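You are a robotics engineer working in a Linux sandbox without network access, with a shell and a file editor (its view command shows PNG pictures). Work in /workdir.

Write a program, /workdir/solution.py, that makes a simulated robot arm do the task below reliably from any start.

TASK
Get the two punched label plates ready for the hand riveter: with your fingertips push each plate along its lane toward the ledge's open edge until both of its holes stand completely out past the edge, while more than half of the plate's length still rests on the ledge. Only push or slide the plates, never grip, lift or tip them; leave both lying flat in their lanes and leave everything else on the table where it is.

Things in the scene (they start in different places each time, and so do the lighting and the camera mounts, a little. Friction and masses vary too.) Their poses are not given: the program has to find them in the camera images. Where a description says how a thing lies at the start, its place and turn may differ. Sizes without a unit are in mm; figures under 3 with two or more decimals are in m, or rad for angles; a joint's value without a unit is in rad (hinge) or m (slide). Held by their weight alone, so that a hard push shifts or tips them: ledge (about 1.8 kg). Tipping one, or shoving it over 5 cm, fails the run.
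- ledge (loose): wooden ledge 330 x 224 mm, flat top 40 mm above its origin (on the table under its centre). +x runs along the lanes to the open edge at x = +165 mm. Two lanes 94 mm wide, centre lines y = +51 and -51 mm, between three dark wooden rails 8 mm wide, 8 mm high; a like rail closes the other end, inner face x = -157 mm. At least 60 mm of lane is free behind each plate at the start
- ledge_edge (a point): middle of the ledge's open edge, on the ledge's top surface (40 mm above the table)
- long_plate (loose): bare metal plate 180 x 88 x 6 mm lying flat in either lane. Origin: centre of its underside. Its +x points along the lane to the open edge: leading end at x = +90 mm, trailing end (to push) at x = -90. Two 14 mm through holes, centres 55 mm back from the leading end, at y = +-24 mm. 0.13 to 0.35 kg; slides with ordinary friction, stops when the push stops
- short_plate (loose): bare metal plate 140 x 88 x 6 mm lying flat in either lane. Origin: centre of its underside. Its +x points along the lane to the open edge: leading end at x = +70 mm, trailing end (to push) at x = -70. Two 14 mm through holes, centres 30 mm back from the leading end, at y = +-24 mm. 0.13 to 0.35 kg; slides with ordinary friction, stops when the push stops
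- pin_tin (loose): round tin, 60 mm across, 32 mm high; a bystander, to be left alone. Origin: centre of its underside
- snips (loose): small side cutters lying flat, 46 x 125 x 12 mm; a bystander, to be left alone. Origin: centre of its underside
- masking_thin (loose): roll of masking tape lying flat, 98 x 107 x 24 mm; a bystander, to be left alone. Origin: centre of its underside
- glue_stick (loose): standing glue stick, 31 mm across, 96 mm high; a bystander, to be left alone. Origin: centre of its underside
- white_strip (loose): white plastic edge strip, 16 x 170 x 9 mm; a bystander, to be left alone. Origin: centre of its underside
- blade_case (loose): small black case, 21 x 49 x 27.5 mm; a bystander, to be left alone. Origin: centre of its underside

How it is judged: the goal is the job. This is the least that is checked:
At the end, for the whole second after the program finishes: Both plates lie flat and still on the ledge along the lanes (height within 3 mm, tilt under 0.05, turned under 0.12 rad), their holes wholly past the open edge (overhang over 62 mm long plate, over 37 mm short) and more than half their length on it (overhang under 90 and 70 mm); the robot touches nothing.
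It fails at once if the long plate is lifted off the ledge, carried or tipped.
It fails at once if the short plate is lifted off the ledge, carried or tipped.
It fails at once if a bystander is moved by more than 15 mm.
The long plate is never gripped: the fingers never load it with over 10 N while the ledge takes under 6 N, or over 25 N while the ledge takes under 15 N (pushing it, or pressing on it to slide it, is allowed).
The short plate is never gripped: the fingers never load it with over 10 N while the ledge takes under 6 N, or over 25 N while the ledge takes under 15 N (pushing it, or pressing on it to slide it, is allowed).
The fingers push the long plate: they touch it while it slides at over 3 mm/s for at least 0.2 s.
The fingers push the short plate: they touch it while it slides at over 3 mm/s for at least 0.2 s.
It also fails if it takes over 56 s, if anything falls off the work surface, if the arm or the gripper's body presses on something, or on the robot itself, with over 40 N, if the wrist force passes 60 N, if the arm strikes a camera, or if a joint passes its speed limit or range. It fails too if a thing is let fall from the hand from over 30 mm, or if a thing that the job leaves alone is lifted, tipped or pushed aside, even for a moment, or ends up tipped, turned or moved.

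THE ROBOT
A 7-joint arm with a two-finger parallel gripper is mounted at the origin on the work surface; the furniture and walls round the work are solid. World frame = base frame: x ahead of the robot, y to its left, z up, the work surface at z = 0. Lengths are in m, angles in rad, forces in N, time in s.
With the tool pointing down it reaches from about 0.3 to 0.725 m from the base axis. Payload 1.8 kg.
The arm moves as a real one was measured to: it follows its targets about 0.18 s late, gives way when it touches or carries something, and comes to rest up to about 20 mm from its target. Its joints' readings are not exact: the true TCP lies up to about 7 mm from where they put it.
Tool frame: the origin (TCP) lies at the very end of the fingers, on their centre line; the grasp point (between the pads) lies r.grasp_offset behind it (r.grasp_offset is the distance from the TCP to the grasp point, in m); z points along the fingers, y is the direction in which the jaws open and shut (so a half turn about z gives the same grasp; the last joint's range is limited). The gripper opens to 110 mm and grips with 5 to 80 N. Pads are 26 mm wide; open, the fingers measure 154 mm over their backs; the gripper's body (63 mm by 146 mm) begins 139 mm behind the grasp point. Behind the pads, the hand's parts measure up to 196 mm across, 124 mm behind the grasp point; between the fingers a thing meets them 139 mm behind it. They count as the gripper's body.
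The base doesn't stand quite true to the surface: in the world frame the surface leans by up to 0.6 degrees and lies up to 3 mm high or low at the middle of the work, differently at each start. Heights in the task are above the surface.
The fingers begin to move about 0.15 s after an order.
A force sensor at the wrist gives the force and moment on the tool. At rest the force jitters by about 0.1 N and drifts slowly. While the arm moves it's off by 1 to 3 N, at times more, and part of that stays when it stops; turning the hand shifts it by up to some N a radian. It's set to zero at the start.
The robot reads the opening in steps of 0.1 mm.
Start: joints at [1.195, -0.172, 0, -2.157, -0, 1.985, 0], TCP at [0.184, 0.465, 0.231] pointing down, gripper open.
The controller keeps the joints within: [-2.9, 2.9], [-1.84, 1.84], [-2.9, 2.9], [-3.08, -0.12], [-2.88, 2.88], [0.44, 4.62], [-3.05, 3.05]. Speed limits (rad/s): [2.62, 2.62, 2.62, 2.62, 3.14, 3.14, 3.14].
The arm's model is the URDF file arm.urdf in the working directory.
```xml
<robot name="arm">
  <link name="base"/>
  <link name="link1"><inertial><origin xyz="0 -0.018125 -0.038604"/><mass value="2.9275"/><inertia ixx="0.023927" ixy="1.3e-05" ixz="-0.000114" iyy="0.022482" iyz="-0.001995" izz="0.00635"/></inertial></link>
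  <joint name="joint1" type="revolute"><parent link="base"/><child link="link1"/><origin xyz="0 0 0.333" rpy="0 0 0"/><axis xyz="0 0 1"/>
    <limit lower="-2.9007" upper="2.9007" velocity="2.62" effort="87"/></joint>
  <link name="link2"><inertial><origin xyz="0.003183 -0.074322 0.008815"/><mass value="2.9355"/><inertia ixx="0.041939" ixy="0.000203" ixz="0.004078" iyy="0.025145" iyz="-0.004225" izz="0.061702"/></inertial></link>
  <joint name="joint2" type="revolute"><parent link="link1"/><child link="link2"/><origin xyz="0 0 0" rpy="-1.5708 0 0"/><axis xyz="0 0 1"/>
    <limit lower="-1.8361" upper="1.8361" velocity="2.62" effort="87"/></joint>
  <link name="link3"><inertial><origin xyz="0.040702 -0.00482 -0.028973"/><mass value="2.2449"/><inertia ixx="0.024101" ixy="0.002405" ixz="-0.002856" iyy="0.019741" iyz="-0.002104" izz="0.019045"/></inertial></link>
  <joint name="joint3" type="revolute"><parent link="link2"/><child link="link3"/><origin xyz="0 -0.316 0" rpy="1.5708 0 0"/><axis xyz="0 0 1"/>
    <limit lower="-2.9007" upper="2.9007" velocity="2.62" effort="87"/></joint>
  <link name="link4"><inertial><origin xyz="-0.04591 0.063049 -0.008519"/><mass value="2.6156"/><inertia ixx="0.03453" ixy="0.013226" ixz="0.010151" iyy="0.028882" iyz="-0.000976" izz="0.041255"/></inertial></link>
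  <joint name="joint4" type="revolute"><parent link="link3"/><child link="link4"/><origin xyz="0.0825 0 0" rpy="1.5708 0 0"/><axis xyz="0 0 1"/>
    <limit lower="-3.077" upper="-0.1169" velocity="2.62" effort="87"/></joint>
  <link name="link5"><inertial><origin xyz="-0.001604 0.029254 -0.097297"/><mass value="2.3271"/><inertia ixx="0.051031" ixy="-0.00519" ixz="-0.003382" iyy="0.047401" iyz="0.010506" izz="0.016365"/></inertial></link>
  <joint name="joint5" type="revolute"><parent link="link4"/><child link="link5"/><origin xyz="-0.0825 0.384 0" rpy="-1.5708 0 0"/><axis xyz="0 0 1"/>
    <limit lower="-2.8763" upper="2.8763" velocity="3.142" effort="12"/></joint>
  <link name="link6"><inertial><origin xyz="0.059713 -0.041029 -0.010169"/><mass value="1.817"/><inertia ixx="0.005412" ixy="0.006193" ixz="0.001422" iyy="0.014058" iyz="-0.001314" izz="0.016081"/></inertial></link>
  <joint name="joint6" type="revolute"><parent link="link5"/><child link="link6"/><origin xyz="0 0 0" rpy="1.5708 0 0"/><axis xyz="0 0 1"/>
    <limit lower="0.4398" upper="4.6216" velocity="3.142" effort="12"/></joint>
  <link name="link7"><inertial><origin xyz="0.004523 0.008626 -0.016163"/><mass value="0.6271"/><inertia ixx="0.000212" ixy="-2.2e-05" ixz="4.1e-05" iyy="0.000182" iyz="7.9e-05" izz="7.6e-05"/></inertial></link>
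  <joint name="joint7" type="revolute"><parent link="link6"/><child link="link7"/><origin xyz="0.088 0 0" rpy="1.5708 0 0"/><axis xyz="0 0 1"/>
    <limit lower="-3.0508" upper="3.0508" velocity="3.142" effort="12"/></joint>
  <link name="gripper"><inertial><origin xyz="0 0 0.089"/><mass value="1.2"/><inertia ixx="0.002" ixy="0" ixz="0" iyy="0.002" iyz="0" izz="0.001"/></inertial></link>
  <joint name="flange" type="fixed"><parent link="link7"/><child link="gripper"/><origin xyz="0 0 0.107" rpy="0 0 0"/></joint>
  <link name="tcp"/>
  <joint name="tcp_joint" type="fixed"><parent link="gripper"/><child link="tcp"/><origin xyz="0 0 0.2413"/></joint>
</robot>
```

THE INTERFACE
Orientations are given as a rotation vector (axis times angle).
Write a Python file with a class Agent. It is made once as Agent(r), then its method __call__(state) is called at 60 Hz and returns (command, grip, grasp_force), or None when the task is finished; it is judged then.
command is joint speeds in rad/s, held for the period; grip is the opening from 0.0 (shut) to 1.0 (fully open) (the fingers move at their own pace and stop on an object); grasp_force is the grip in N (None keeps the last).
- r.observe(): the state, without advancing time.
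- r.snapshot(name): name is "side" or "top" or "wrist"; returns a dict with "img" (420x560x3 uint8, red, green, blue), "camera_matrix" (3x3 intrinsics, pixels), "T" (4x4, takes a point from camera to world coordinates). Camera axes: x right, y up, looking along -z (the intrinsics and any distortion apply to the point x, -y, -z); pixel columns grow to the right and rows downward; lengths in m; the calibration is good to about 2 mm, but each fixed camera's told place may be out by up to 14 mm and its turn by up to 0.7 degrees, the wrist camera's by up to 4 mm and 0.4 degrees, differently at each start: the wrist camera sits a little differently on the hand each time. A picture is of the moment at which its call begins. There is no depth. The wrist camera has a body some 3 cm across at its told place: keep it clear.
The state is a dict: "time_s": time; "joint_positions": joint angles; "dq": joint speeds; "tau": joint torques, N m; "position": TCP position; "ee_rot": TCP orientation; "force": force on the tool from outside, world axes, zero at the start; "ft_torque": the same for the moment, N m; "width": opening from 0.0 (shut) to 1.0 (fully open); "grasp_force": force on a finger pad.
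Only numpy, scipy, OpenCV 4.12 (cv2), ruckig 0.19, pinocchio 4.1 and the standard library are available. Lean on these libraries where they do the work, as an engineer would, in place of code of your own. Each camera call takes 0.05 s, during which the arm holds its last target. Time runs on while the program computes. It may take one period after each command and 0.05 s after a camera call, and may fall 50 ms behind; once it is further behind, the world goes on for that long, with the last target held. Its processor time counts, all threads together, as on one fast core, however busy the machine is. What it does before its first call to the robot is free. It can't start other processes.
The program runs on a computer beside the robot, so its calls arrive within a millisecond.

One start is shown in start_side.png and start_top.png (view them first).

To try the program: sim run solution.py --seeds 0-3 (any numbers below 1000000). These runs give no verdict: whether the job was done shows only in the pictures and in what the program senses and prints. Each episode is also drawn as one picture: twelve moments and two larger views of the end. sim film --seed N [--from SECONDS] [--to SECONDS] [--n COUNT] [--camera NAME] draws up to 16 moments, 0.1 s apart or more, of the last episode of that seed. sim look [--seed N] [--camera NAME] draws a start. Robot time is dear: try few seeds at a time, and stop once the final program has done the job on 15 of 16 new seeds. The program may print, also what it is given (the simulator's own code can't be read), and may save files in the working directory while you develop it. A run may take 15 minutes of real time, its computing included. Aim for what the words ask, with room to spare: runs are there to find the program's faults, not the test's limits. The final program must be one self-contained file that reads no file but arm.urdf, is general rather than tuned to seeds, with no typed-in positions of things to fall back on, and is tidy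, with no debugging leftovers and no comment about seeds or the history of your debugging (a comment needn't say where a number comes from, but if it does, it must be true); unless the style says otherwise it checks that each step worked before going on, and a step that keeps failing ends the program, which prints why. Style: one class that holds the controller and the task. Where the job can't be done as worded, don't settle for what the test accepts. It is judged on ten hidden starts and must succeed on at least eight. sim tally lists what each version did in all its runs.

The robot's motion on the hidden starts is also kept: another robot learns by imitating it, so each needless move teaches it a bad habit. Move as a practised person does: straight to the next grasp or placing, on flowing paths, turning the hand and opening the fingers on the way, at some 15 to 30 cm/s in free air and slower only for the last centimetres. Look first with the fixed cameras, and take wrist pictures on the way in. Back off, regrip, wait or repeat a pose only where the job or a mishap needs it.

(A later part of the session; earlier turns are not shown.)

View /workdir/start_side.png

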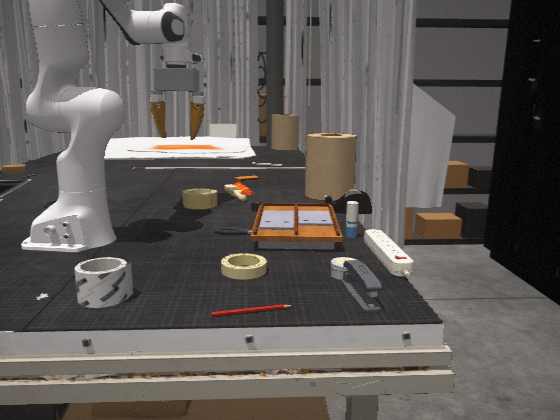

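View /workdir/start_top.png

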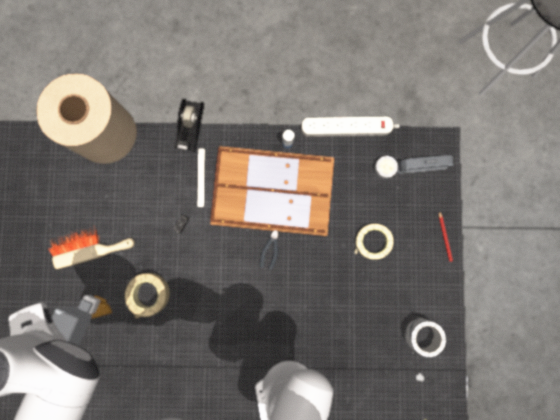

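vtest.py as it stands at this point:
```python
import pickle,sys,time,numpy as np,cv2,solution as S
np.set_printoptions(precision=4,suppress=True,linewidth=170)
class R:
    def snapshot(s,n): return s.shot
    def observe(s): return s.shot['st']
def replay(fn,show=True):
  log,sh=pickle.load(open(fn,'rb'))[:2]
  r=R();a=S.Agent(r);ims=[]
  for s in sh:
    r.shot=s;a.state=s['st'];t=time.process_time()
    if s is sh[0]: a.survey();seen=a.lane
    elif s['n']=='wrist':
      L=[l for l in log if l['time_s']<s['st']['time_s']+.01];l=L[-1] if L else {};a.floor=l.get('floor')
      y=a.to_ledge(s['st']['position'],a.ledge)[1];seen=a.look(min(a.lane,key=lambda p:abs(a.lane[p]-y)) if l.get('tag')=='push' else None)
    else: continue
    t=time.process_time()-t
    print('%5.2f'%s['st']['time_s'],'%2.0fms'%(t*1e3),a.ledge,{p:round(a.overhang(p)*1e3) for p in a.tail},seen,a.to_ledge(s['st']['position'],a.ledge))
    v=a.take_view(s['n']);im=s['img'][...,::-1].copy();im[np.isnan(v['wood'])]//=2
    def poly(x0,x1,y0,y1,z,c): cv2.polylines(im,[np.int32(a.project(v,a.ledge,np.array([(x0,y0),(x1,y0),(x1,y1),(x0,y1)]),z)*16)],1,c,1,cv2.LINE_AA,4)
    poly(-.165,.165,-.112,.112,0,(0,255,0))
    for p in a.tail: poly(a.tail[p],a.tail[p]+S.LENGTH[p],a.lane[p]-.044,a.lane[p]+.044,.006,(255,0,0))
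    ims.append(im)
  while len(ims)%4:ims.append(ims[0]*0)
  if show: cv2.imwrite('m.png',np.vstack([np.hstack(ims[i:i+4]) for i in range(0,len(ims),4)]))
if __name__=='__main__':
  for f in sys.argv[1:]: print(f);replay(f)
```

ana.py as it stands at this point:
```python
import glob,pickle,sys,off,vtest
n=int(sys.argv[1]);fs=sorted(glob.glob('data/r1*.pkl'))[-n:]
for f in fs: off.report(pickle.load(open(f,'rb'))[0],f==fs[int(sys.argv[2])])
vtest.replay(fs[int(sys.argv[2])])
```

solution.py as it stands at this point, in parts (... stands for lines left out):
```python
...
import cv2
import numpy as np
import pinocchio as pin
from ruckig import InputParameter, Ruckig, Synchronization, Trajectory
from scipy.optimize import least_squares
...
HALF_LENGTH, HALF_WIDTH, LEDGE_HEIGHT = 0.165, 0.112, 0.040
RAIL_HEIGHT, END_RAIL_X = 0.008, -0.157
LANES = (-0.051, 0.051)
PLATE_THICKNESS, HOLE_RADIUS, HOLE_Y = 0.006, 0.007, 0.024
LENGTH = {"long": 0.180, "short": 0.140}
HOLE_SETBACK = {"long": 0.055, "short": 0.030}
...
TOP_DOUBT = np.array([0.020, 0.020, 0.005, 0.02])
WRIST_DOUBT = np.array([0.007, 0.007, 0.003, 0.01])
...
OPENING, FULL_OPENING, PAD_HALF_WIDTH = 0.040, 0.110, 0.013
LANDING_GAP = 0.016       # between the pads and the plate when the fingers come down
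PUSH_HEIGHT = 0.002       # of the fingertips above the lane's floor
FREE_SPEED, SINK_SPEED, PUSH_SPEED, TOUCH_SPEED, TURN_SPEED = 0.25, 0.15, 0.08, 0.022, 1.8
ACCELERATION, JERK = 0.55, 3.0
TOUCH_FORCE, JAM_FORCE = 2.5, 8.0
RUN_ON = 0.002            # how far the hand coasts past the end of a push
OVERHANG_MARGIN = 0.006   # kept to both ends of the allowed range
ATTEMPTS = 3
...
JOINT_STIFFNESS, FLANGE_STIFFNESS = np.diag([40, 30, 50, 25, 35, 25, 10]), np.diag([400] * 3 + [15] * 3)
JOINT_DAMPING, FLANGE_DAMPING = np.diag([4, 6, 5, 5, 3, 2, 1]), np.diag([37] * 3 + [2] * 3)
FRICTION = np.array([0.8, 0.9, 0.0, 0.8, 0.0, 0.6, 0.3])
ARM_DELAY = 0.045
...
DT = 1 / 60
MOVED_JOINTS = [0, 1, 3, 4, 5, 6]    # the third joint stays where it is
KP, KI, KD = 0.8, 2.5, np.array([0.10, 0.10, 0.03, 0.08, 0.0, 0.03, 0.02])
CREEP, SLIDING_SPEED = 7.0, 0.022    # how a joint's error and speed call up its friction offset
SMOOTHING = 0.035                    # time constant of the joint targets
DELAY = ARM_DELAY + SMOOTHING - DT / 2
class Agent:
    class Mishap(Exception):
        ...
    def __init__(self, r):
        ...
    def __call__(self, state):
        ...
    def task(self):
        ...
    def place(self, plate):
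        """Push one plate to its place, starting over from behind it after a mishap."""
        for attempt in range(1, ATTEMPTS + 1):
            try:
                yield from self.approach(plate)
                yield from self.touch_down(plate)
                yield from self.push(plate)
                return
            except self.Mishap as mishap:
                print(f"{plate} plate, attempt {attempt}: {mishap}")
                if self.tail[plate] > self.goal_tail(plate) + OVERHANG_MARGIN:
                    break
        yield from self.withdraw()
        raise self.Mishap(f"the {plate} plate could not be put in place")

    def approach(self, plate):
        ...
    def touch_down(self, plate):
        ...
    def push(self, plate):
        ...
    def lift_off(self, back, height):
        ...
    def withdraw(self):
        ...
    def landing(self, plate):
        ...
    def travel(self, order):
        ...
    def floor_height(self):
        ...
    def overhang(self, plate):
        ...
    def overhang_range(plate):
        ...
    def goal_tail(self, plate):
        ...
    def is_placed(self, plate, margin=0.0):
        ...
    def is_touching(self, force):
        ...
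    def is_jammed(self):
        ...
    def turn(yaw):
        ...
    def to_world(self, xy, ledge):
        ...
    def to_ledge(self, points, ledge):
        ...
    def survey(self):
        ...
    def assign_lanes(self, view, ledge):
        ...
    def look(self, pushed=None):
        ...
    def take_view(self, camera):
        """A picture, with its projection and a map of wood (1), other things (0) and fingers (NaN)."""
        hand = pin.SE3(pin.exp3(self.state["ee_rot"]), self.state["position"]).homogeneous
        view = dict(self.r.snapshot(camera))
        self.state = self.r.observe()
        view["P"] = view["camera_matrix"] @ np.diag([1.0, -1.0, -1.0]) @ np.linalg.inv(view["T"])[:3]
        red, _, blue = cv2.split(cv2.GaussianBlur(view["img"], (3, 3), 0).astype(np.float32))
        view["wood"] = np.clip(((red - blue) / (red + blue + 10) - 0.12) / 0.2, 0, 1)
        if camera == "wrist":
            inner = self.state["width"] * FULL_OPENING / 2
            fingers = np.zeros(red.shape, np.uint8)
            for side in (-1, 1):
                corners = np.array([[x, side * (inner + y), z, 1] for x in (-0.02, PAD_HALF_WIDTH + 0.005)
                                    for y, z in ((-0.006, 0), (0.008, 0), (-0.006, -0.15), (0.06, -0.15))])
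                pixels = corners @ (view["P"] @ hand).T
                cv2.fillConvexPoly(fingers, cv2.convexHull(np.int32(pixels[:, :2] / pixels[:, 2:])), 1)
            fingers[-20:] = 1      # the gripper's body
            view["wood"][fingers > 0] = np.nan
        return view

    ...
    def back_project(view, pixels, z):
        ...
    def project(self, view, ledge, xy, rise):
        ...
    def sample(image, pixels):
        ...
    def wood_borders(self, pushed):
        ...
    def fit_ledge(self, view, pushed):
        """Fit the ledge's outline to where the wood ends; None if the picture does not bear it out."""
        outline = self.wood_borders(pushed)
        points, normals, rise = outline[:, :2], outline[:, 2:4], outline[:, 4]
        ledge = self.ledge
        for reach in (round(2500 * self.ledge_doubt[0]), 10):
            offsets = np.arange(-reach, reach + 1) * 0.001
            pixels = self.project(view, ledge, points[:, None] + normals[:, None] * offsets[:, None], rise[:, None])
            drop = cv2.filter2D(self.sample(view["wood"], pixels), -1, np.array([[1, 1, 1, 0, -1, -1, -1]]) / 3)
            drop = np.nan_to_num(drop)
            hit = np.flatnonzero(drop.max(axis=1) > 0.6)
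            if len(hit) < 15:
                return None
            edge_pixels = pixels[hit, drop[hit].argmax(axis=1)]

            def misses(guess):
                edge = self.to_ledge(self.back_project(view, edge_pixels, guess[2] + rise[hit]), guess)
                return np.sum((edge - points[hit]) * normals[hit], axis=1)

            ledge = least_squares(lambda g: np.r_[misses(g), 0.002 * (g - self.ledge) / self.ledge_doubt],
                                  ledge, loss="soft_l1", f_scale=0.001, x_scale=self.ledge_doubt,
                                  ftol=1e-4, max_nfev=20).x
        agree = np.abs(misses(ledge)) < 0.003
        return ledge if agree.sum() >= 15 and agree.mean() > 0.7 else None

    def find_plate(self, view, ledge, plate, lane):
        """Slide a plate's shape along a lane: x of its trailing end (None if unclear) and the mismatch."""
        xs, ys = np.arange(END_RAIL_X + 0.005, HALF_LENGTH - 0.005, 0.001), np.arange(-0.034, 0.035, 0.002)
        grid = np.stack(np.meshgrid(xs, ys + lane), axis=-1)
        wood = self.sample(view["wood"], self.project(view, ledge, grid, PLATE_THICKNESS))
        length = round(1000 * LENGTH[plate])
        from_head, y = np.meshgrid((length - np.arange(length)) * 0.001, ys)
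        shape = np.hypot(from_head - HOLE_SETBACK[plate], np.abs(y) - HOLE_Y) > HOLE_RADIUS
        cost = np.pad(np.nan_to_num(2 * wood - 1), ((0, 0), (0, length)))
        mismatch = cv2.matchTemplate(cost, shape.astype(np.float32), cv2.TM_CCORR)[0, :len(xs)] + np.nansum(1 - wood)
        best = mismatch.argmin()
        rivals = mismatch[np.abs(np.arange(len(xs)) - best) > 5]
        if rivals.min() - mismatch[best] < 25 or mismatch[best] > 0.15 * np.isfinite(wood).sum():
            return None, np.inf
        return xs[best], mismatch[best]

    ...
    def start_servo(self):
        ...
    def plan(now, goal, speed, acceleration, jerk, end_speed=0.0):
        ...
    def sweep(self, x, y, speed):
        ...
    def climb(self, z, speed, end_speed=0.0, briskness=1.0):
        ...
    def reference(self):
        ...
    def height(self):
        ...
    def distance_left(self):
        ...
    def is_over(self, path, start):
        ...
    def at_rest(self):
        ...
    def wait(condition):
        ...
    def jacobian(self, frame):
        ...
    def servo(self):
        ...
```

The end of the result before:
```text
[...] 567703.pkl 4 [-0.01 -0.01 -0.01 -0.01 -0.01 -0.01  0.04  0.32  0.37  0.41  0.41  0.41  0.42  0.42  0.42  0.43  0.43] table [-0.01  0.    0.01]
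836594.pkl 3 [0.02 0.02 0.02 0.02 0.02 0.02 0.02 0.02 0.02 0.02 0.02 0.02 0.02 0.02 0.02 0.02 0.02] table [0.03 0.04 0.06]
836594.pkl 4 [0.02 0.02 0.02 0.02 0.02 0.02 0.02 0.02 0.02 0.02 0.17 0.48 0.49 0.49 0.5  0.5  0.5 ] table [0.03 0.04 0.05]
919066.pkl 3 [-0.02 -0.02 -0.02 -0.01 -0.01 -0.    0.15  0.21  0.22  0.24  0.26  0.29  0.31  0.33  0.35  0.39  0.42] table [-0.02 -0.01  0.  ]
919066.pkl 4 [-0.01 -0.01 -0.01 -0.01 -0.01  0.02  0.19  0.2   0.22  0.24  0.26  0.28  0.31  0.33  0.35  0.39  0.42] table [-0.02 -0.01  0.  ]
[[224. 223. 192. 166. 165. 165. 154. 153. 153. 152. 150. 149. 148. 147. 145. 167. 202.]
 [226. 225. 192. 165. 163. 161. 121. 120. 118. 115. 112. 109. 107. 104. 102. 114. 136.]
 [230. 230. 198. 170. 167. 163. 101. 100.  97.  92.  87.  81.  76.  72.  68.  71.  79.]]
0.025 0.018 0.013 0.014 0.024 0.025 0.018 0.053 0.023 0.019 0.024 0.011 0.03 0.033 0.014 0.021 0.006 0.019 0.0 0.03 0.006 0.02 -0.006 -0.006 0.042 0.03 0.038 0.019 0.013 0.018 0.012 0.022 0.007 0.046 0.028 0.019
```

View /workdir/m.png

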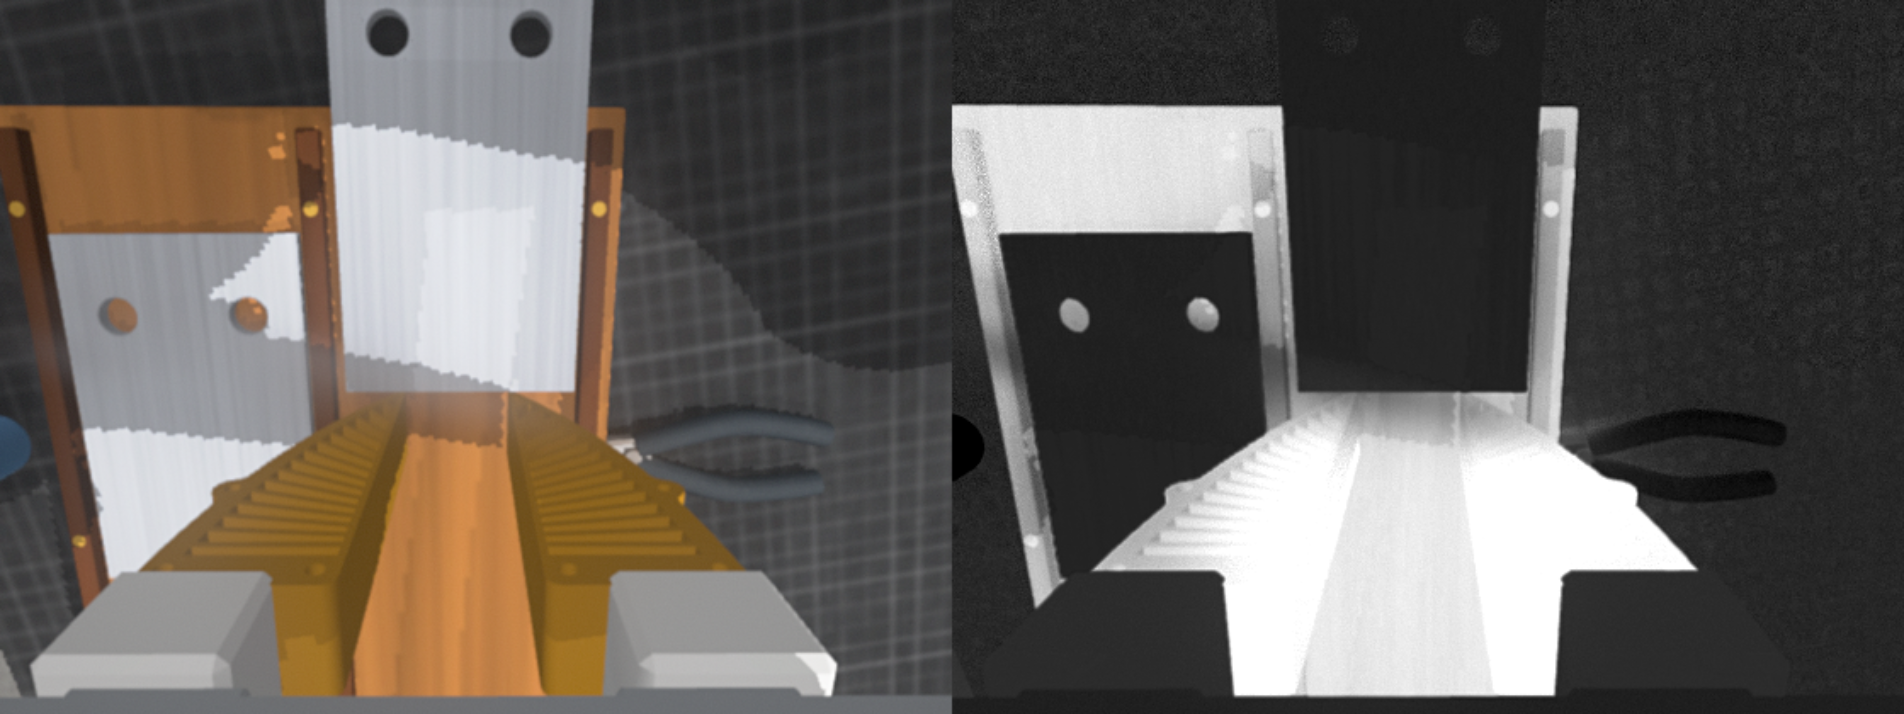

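```bash
cd /workdir; cp solution.py v1.py; python - <<'E'
s=open('solution.py').read()
def rep(a,b):
    global s
    assert s.count(a)==1,a
    s=s.replace(a,b)
rep('''with its projection and a map of wood (1), other things (0) and fingers (NaN).''','''with its projection and its warmth: 0 for grey things, 0.4 for wood, NaN on the hand.''')
rep('''        view["wood"] = np.clip(((red - blue) / (red + blue + 10) - 0.12) / 0.2, 0, 1)
''','''        warmth = (red - blue) / (red + blue + 10)
        sparse = warmth[::8, ::8]
        view["warmth"] = warmth - np.median(sparse[sparse < 0.12])    # less the tint of the light
''')
rep('view["wood"][fingers > 0]','view["warmth"][fingers > 0]')
rep('''            drop = cv2.filter2D(self.sample(view["wood"], pixels), -1, np.array([[1, 1, 1, 0, -1, -1, -1]]) / 3)
            drop = np.nan_to_num(drop)
''','''            wood = np.clip((self.sample(view["warmth"], pixels) - 0.10) / 0.20, 0, 1)
            drop = np.nan_to_num(cv2.filter2D(wood, -1, np.array([[1, 1, 1, 0, -1, -1, -1]]) / 3))
''')
rep('''        wood = self.sample(view["wood"], self.project(view, ledge, grid, PLATE_THICKNESS))
''','''        warmth = self.sample(view["warmth"], self.project(view, ledge, grid, PLATE_THICKNESS))
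        wood = np.clip((warmth - 0.05) / 0.08, 0, 1)    # a low bar, as the plate's glare pales the wood beside it
''')
rep('''                yield from self.touch_down(plate)
                yield from self.push(plate)
''','''                if not self.is_placed(plate, OVERHANG_MARGIN):
                    yield from self.touch_down(plate)
                    yield from self.push(plate)
''')
open('solution.py','w').write(s)
E
sed -i "s/v\['wood'\]/v['warmth']/" vtest.py
python vtest.py data/r1*.pkl | cut -c1-100
python - <<'E'
import pickle,glob,cv2,numpy as np,solution as S,v1,vtest
sh=pickle.load(open('data/run_a1.pkl','rb'))[1][0]
for n in range(10,46):
    o=[]
    for M in(v1,S):
        r=vtest.R();r.shot=dict(sh,img=cv2.imread(f'looks/{n}.png')[...,::-1].copy());a=M.Agent(r);a.state=sh['st'];a.survey();o.append(a)
    print(n,o[0].lane==o[1].lane and o[0].ledge[3]==o[1].ledge[3],[round(1e3*(o[1].tail[p]-o[0].tail[p])) for p in S.LENGTH],end=' | ')
# clarity margins in find_plate
src=open('solution.py').read().replace("        if rivals.min() -","        LOG.append((view['T'][2,3]>1,round(float(rivals.min()-mismatch[best])),round(float(mismatch[best]/max(1,np.isfinite(wood).sum())),3)))\n        if rivals.min() -")+"\nLOG=[]"
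open('s_dbg.py','w').write(src);import s_dbg,io,contextlib;vtest.S=s_dbg
with contextlib.redirect_stdout(io.StringIO()):
    for f in sorted(glob.glob('data/r1*.pkl')):vtest.replay(f,False)
    for n in range(10,46):
        r=vtest.R();r.shot=dict(sh,img=cv2.imread(f'looks/{n}.png')[...,::-1].copy());a=s_dbg.Agent(r);a.state=sh['st'];a.survey()
L=np.array(s_dbg.LOG,float);W=L[L[:,0]==0];T=L[(L[:,0]==1)&(L[:,2]<.1)]
print('\nwrist',np.sort(W[:,1])[:15],np.sort(W[:,2])[-5:],'top',len(T),np.sort(T[:,1])[:8],np.sort(T[:,2])[-5:])
E
```

```text
data/r1799219648243371732.pkl
 0.00 35ms [ 0.5584  0.0602  0.04   -1.4393] {'long': -68, 'short': -86} {'long': -0.051, 'short': 0
 1.75 22ms [ 0.5765  0.0463  0.0455 -1.4318] {'long': -67, 'short': -86} ['long'] [-0.2106 -0.1321]
 2.12 16ms [ 0.5772  0.0443  0.0449 -1.4325] {'long': -67, 'short': -84} ['long', 'short'] [-0.1412 
 5.47 20ms [ 0.5754  0.044   0.0423 -1.4317] {'long': 37, 'short': -85} ['long', 'short'] [ 0.011  -
 6.17 19ms [ 0.5748  0.0423  0.042  -1.429 ] {'long': 80, 'short': -85} ['long', 'short'] [ 0.0537 -
 7.35 15ms [ 0.5764  0.0425  0.0431 -1.4337] {'long': 80, 'short': -85} ['long', 'short'] [-0.0613  
10.30 17ms [ 0.576   0.0417  0.0422 -1.4349] {'long': 80, 'short': 12} ['long', 'short'] [0.0268 0.0
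10.98 16ms [ 0.5754  0.0413  0.0418 -1.4353] {'long': 80, 'short': 56} ['long', 'short'] [0.0694 0.0
12.15 18ms [ 0.5763  0.0403  0.0431 -1.4368] {'long': 80, 'short': 56} ['long', 'short'] [0.018  0.0
data/r1799219858209562715.pkl
 0.00 29ms [ 0.532   0.004   0.04   -1.8019] {'long': -33, 'short': -58} {'long': 0.051, 'short': -0
 2.02 19ms [ 0.5487 -0.0049  0.0402 -1.8046] {'long': -32, 'short': -57} ['long', 'short'] [-0.13   
 2.38 18ms [ 0.5487 -0.0046  0.0497 -1.7995] {'long': -31, 'short': -56} ['long', 'short'] [-0.0774 
 5.35 16ms [ 0.5475 -0.0052  0.0486 -1.8015] {'long': -33, 'short': 10} ['long', 'short'] [ 0.0218 -
 6.03 14ms [ 0.5472 -0.0051  0.0485 -1.8001] {'long': -33, 'short': 55} ['long', 'short'] [ 0.0647 -
 7.22 16ms [ 0.5486 -0.0054  0.0477 -1.8046] {'long': -32, 'short': 55} ['long', 'short'] [-0.049   
 9.73 14ms [ 0.5485 -0.0054  0.0473 -1.809 ] {'long': 36, 'short': 56} ['long', 'short'] [0.0074 0.0
10.40 12ms [ 0.548  -0.0066  0.0477 -1.8089] {'long': 77, 'short': 55} ['long', 'short'] [0.0475 0.0
11.57 12ms [ 0.5483 -0.0066  0.0483 -1.8101] {'long': 78, 'short': 55} ['long', 'short'] [-0.0023  0
data/r1799219875192995283.pkl
 0.00 27ms [ 0.4754  0.1954  0.04   -1.7931] {'long': -45, 'short': -96} {'long': -0.051, 'short': 0
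 1.27 18ms [ 0.4877  0.1781  0.0401 -1.8052] {'long': -43, 'short': -96} ['long'] [-0.1373 -0.17  ]
 1.65 15ms [ 0.4886  0.1767  0.0469 -1.8058] {'long': -44, 'short': -95} ['long', 'short'] [-0.102  
 4.63 16ms [ 0.4855  0.1772  0.0438 -1.8034] {'long': 37, 'short': -95} ['long', 'short'] [ 0.0067 -
 5.30 15ms [ 0.485   0.1762  0.0437 -1.8018] {'long': 77, 'short': -96} ['long', 'short'] [ 0.0464 -
 6.47 15ms [ 0.4864  0.176   0.0434 -1.8039] {'long': 77, 'short': -95} ['long', 'short'] [-0.0698  
 9.43 13ms [ 0.4857  0.1744  0.0425 -1.8065] {'long': 76, 'short': 13} ['long', 'short'] [0.0237 0.0
10.10 12ms [ 0.4853  0.1741  0.0422 -1.8053] {'long': 76, 'short': 55} ['long', 'short'] [0.0647 0.0
11.27 13ms [ 0.4856  0.1723  0.0432 -1.8054] {'long': 76, 'short': 55} ['long', 'short'] [0.0132 0.0
data/r1799219893359567703.pkl
 0.00 22ms [ 0.4948  0.0215  0.04   -1.8029] {'long': -15, 'short': -40} {'long': -0.051, 'short': 0
 1.88 18ms [ 0.5034  0.0342  0.0482 -1.8067] {'long': -14, 'short': -39} ['long', 'short'] [-0.1099 
 2.17 12ms [ 0.5034  0.0342  0.0483 -1.8031] {'long': -13, 'short': -38} ['long', 'short'] [-0.0677 
 4.95 16ms [ 0.5026  0.0343  0.0453 -1.8033] {'long': 35, 'short': -39} ['long', 'short'] [ 0.008  -
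 5.63 14ms [ 0.5016  0.0331  0.0456 -1.8051] {'long': 77, 'short': -40} ['long', 'short'] [ 0.049  -
 6.73 15ms [ 0.5031  0.0328  0.0446 -1.8048] {'long': 77, 'short': -39} ['long', 'short'] [-0.0264  
 9.02 16ms [ 0.5025  0.0311  0.0435 -1.809 ] {'long': 76, 'short': 9} ['long', 'short'] [0.023 0.051
 9.72 14ms [ 0.5023  0.0314  0.0434 -1.8074] {'long': 77, 'short': 54} ['long', 'short'] [0.0672 0.0
10.88 13ms [ 0.5026  0.03    0.0441 -1.8087] {'long': 76, 'short': 54} ['long', 'short'] [0.0159 0.0
data/r1799219986829836594.pkl
 0.00 22ms [ 0.5211 -0.0391  0.04   -1.7754] {'long': -61, 'short': -62} {'long': -0.051, 'short': 0
 2.02 16ms [ 0.5256 -0.0517  0.0411 -1.7908] {'long': -60, 'short': -59} ['long', 'short'] [-0.1803 
 2.35 15ms [ 0.5267 -0.0492  0.0493 -1.78  ] {'long': -58, 'short': -59} ['long', 'short'] [-0.126  
 6.33 15ms [ 0.5245 -0.0488  0.0466 -1.7788] {'long': -60, 'short': -61} ['long', 'short'] [ 0.0074 
 7.67 15ms [ 0.5255 -0.049   0.0472 -1.7788] {'long': -62, 'short': -62} ['long', 'short'] [-0.0671 
10.97 14ms [ 0.5246 -0.0489  0.0465 -1.779 ] {'long': 38, 'short': -61} ['long', 'short'] [ 0.0073 -
11.62 14ms [ 0.5243 -0.0495  0.0462 -1.7806] {'long': 78, 'short': -62} ['long', 'short'] [ 0.0461 -
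12.75 15ms [ 0.5272 -0.05    0.0481 -1.7872] {'long': 77, 'short': -62} ['long', 'short'] [-0.0434  
15.38 15ms [ 0.5251 -0.0517  0.0459 -1.7887] {'long': 77, 'short': 11} ['long', 'short'] [0.0207 0.0
16.07 14ms [ 0.5249 -0.0506  0.0458 -1.7864] {'long': 78, 'short': 55} ['long', 'short'] [0.0635 0.0
17.23 14ms [ 0.5248 -0.0521  0.0467 -1.7878] {'long': 78, 'short': 55} ['long', 'short'] [0.037 0.05
data/r1799220213907919066.pkl
 0.00 21ms [ 0.5491  0.0365  0.04   -1.7517] {'long': -78, 'short': -43} {'long': -0.051, 'short': 0
 1.82 17ms [ 0.5572  0.043   0.0494 -1.7455] {'long': -77, 'short': -43} ['long'] [-0.1694 -0.1501]
 2.12 15ms [ 0.5574  0.0429  0.0489 -1.7435] {'long': -76, 'short': -42} ['long', 'short'] [-0.1332 
 5.75 17ms [ 0.5561  0.0432  0.0444 -1.7422] {'long': 33, 'short': -43} ['long', 'short'] [ 0.006 -0
 6.45 15ms [ 0.5558  0.0422  0.0438 -1.7424] {'long': 77, 'short': -44} ['long', 'short'] [ 0.0485 -
 7.00 15ms [ 0.556   0.0425  0.0443 -1.7423] {'long': 77, 'short': -44} ['long', 'short'] [ 0.0213 -
 9.53 13ms [ 0.5558  0.0425  0.0436 -1.7427] {'long': 77, 'short': -43} ['long', 'short'] [ 0.0467 -
10.02 13ms [ 0.5561  0.0427  0.0442 -1.7435] {'long': 78, 'short': -43} ['long', 'short'] [ 0.0293 -
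12.45 14ms [ 0.5558  0.0427  0.0437 -1.7425] {'long': 77, 'short': -43} ['long', 'short'] [ 0.0468 -
10 True [0, 0] | 11 True [0, 0] | 12 True [-1, 0] | 13 True [0, 0] | 14 True [0, 0] | 15 True [0, 0] | 16 True [-1, -1] | 17 True [0, 0] | 18 True [0, -1] | 19 True [-1, 0] | 20 True [0, 0] | 21 True [-1, 0] | 22 True [0, -1] | 23 True [0, -1] | 24 True [0, 0] | 25 True [-1, -1] | 26 True [0, 0] | 27 True [-1, -1] | 28 True [0, 0] | 29 True [0, 0] | 30 True [-1, -1] | 31 True [0, 0] | 32 True [-1, 0] | 33 True [-1, -1] | 34 True [0, 0] | 35 True [0, 0] | 36 True [0, 0] | 37 True [0, 0] | 38 True [0, 0] | 39 True [0, 0] | 40 True [0, 0] | 41 True [0, 0] | 42 True [0, 0] | 43 True [-1, 0] | 44 True [0, -1] | 45 True [0, -1] | 
wrist [ 0.  0.  0. 50. 68. 75. 77. 78. 78. 78. 78. 78. 78. 78. 78.] [0.017 0.018 0.02  0.023 0.026] top 168 [161. 172. 205. 227. 242. 242. 243. 243.] [0.037 0.037 0.038 0.039 0.039]
```

```bash
cd /workdir; sim run solution.py --seeds 106 | grep -v drawn; sim run solution.py --seeds 200-207 | grep -v drawn
```

```text
seed 106: ran (13.13 s)
  peaks (forces smoothed over 0.04 s; joint_speed as a share of its limit): {'wrist_N': 7.04, 'joint_speed': 0.43}
  printed:
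    Done. Overhang: long plate 75 mm, short plate 54 mm
1 run
seed 200: ran (13.15 s)
  peaks (forces smoothed over 0.04 s; joint_speed as a share of its limit): {'wrist_N': 7.13, 'joint_speed': 0.44}
  printed:
    Done. Overhang: long plate 78 mm, short plate 55 mm
seed 201: ran (12.22 s)
  peaks (forces smoothed over 0.04 s; joint_speed as a share of its limit): {'wrist_N': 7.31, 'joint_speed': 0.53}
  printed:
    Done. Overhang: long plate 78 mm, short plate 53 mm
seed 202: ran (13.35 s)
  peaks (forces smoothed over 0.04 s; joint_speed as a share of its limit): {'wrist_N': 7.64, 'joint_speed': 0.43}
  printed:
    Done. Overhang: long plate 75 mm, short plate 54 mm
seed 203: ran (13.65 s)
  peaks (forces smoothed over 0.04 s; joint_speed as a share of its limit): {'wrist_N': 7.66, 'joint_speed': 0.44}
  printed:
    Done. Overhang: short plate 54 mm, long plate 76 mm
seed 204: ran (13.02 s)
  peaks (forces smoothed over 0.04 s; joint_speed as a share of its limit): {'wrist_N': 9.42, 'joint_speed': 0.43}
  printed:
    Done. Overhang: long plate 75 mm, short plate 53 mm
seed 205: ran (13.12 s)
  peaks (forces smoothed over 0.04 s; joint_speed as a share of its limit): {'wrist_N': 7.02, 'joint_speed': 0.47}
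  printed:
    Done. Overhang: short plate 54 mm, long plate 76 mm
seed 206: ran (13.32 s)
  peaks (forces smoothed over 0.04 s; joint_speed as a share of its limit): {'wrist_N': 7.07, 'joint_speed': 0.43}
  printed:
    Done. Overhang: long plate 76 mm, short plate 54 mm
seed 207: ran (12.32 s)
  peaks (forces smoothed over 0.04 s; joint_speed as a share of its limit): {'wrist_N': 7.95, 'joint_speed': 0.43}
  printed:
    Done. Overhang: long plate 75 mm, short plate 53 mm
8 run
```

```bash
cd /workdir; sim run solution.py --seeds 208-215 | grep -v drawn; sim tally solution.py
python - <<'E'
import cv2,glob,numpy as np
W=[];T=[]
for n in range(200,216):
    im=cv2.imread(glob.glob(f'pics/film_*_{n}.png')[-1]);w=im[675:,:600].copy();t=im[675:,600:].copy()
    cv2.putText(w,str(n),(500,30),0,.9,(0,255,0),2);W.append(w[:300,80:]);T.append(t[90:360,150:520])
g=lambda I:np.vstack([np.hstack(I[i:i+4]) for i in range(0,16,4)])
cv2.imwrite('m.png',g(W));cv2.imwrite('p.png',g(T))
E
```

View /workdir/m.png

View /workdir/p.png

```text
seed 208: ran (12.5 s)
  peaks (forces smoothed over 0.04 s; joint_speed as a share of its limit): {'wrist_N': 7.85, 'joint_speed': 0.43}
  printed:
    Done. Overhang: short plate 54 mm, long plate 75 mm
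seed 209: ran (13.78 s)
  peaks (forces smoothed over 0.04 s; joint_speed as a share of its limit): {'wrist_N': 7.47, 'joint_speed': 0.43}
  printed:
    Done. Overhang: long plate 76 mm, short plate 53 mm
seed 210: ran (12.68 s)
  peaks (forces smoothed over 0.04 s; joint_speed as a share of its limit): {'wrist_N': 7.55, 'joint_speed': 0.43}
  printed:
    Done. Overhang: long plate 77 mm, short plate 54 mm
seed 211: ran (13.15 s)
  peaks (forces smoothed over 0.04 s; joint_speed as a share of its limit): {'wrist_N': 8.94, 'joint_speed': 0.43}
  printed:
    Done. Overhang: long plate 76 mm, short plate 54 mm
seed 212: ran (13.52 s)
  peaks (forces smoothed over 0.04 s; joint_speed as a share of its limit): {'wrist_N': 7.05, 'joint_speed': 0.43}
  printed:
    Done. Overhang: long plate 75 mm, short plate 55 mm
seed 213: ran (12.9 s)
  peaks (forces smoothed over 0.04 s; joint_speed as a share of its limit): {'wrist_N': 7.56, 'joint_speed': 0.43}
  printed:
    Done. Overhang: long plate 76 mm, short plate 54 mm
seed 214: ran (12.67 s)
  peaks (forces smoothed over 0.04 s; joint_speed as a share of its limit): {'wrist_N': 7.68, 'joint_speed': 0.43}
  printed:
    Done. Overhang: long plate 75 mm, short plate 54 mm
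seed 215: ran (12.93 s)
  peaks (forces smoothed over 0.04 s; joint_speed as a share of its limit): {'wrist_N': 8.22, 'joint_speed': 0.44}
  printed:
    Done. Overhang: long plate 75 mm, short plate 54 mm
8 run
version 1, probe.py: 2 runs, on seeds 0-1; peak wrist force 0 N, highest fall 0 mm, largest shift of a thing to be left alone 0 mm
version 2, probe2.py: 1 runs, on seeds 1; peak wrist force 8 N, highest fall 0 mm, largest shift of a thing to be left alone 0 mm
version 3, dev.py: 1 runs, on seeds 1; peak wrist force 7 N, highest fall 0 mm, largest shift of a thing to be left alone 0 mm
version 4, dev.py: 3 runs, on seeds 20,28,41; peak wrist force 8 N, highest fall 0 mm, largest shift of a thing to be left alone 0 mm
version 5, fault.py: 1 runs, on seeds 43; peak wrist force 7 N, highest fall 0 mm, largest shift of a thing to be left alone 0 mm
version 6, solution.py: 16 runs, on seeds 100-115; peak wrist force 9 N, highest fall 0 mm, largest shift of a thing to be left alone 0 mm
version 7, dev.py: 1 runs, on seeds 106; peak wrist force 8 N, highest fall 0 mm, largest shift of a thing to be left alone 0 mm
version 8, solution.py as it stands: 17 runs, on seeds 106,200-215; peak wrist force 9 N, highest fall 0 mm, largest shift of a thing to be left alone 0 mm
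```

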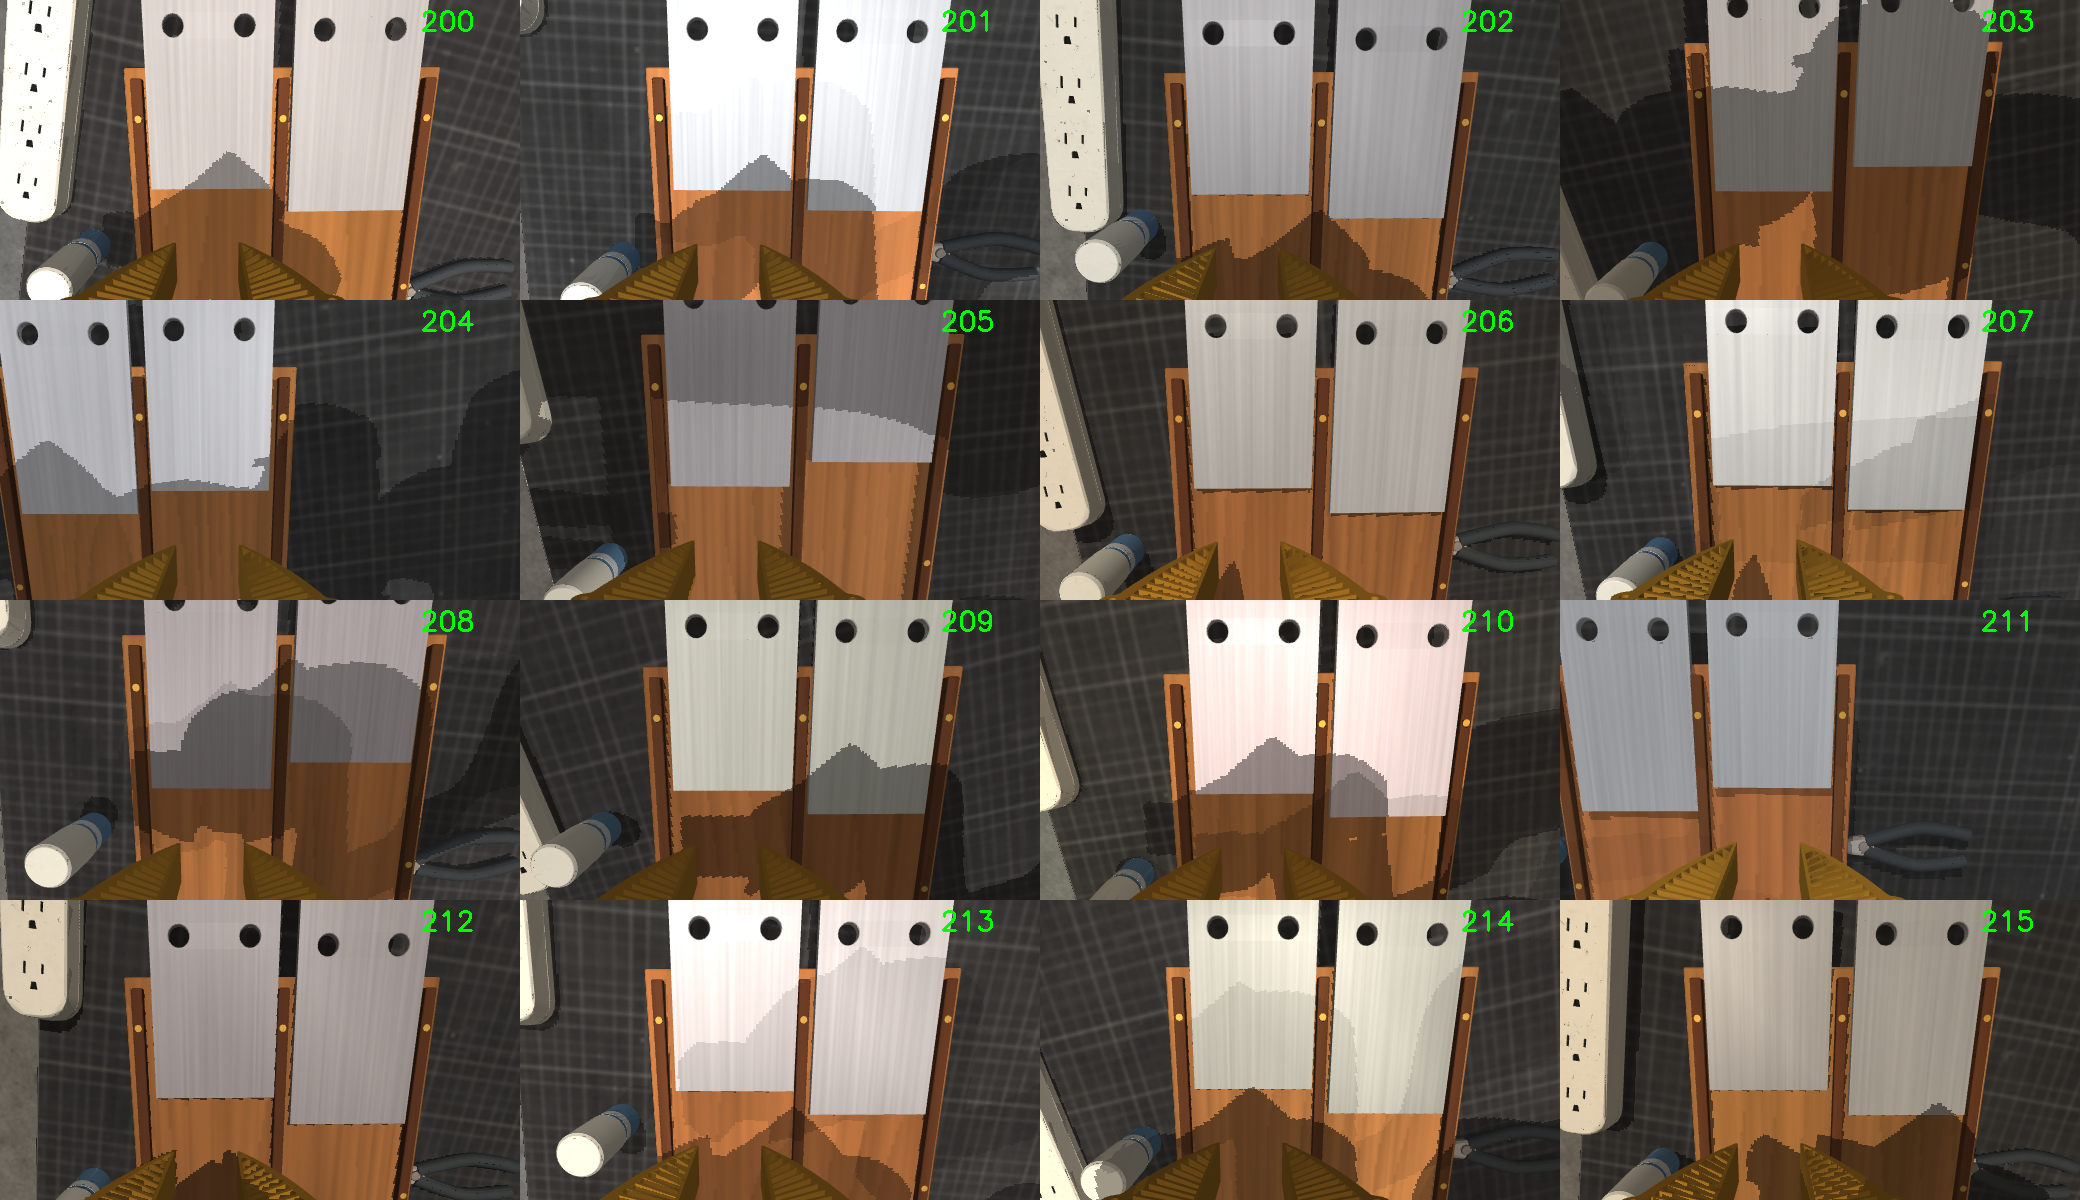

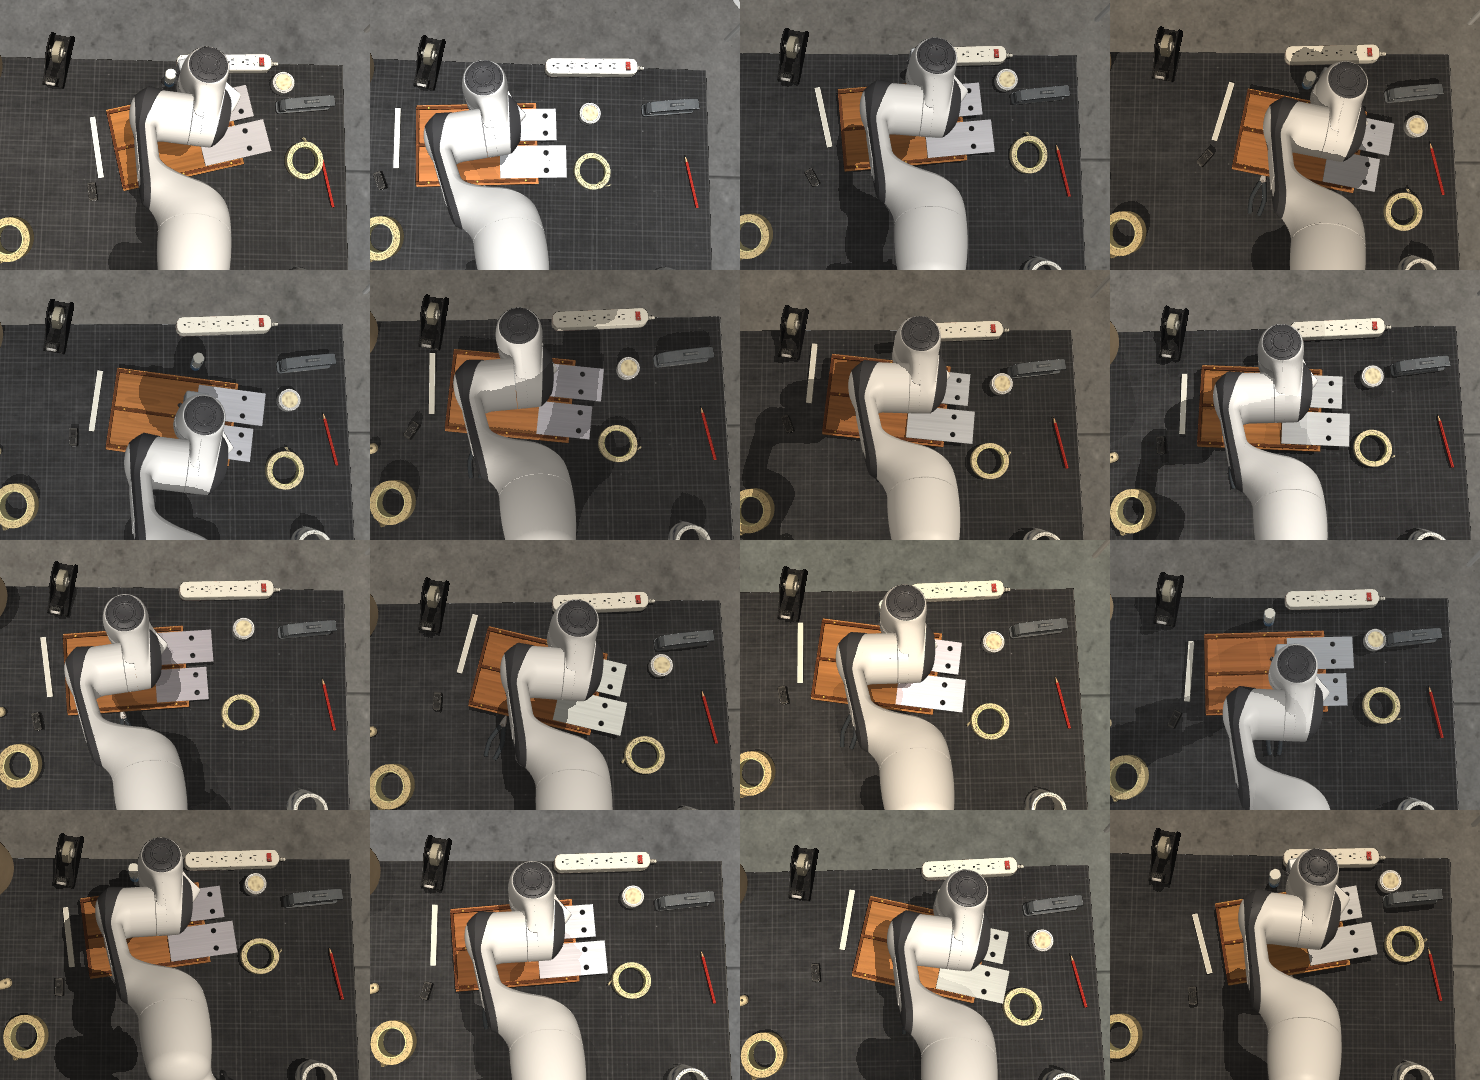

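```bash
cd /workdir; mkdir -p scratch; mv probe*.py dev.py fault.py tail.py off.py fuzz.py ana.py vtest.py plot.py ident*.py v1.py s_dbg.py m.png p.png data looks scratch/; rm -rf __pycache__; ls; grep -niE "seed|debug|pickle|open\(" solution.py; sim tally solution.py | tail -1
```

```text
arm.urdf
pics
scratch
solution.py
start_side.png
start_top.png
version 8, solution.py as it stands: 17 runs, on seeds 106,200-215; peak wrist force 9 N, highest fall 0 mm, largest shift of a thing to be left alone 0 mm
```

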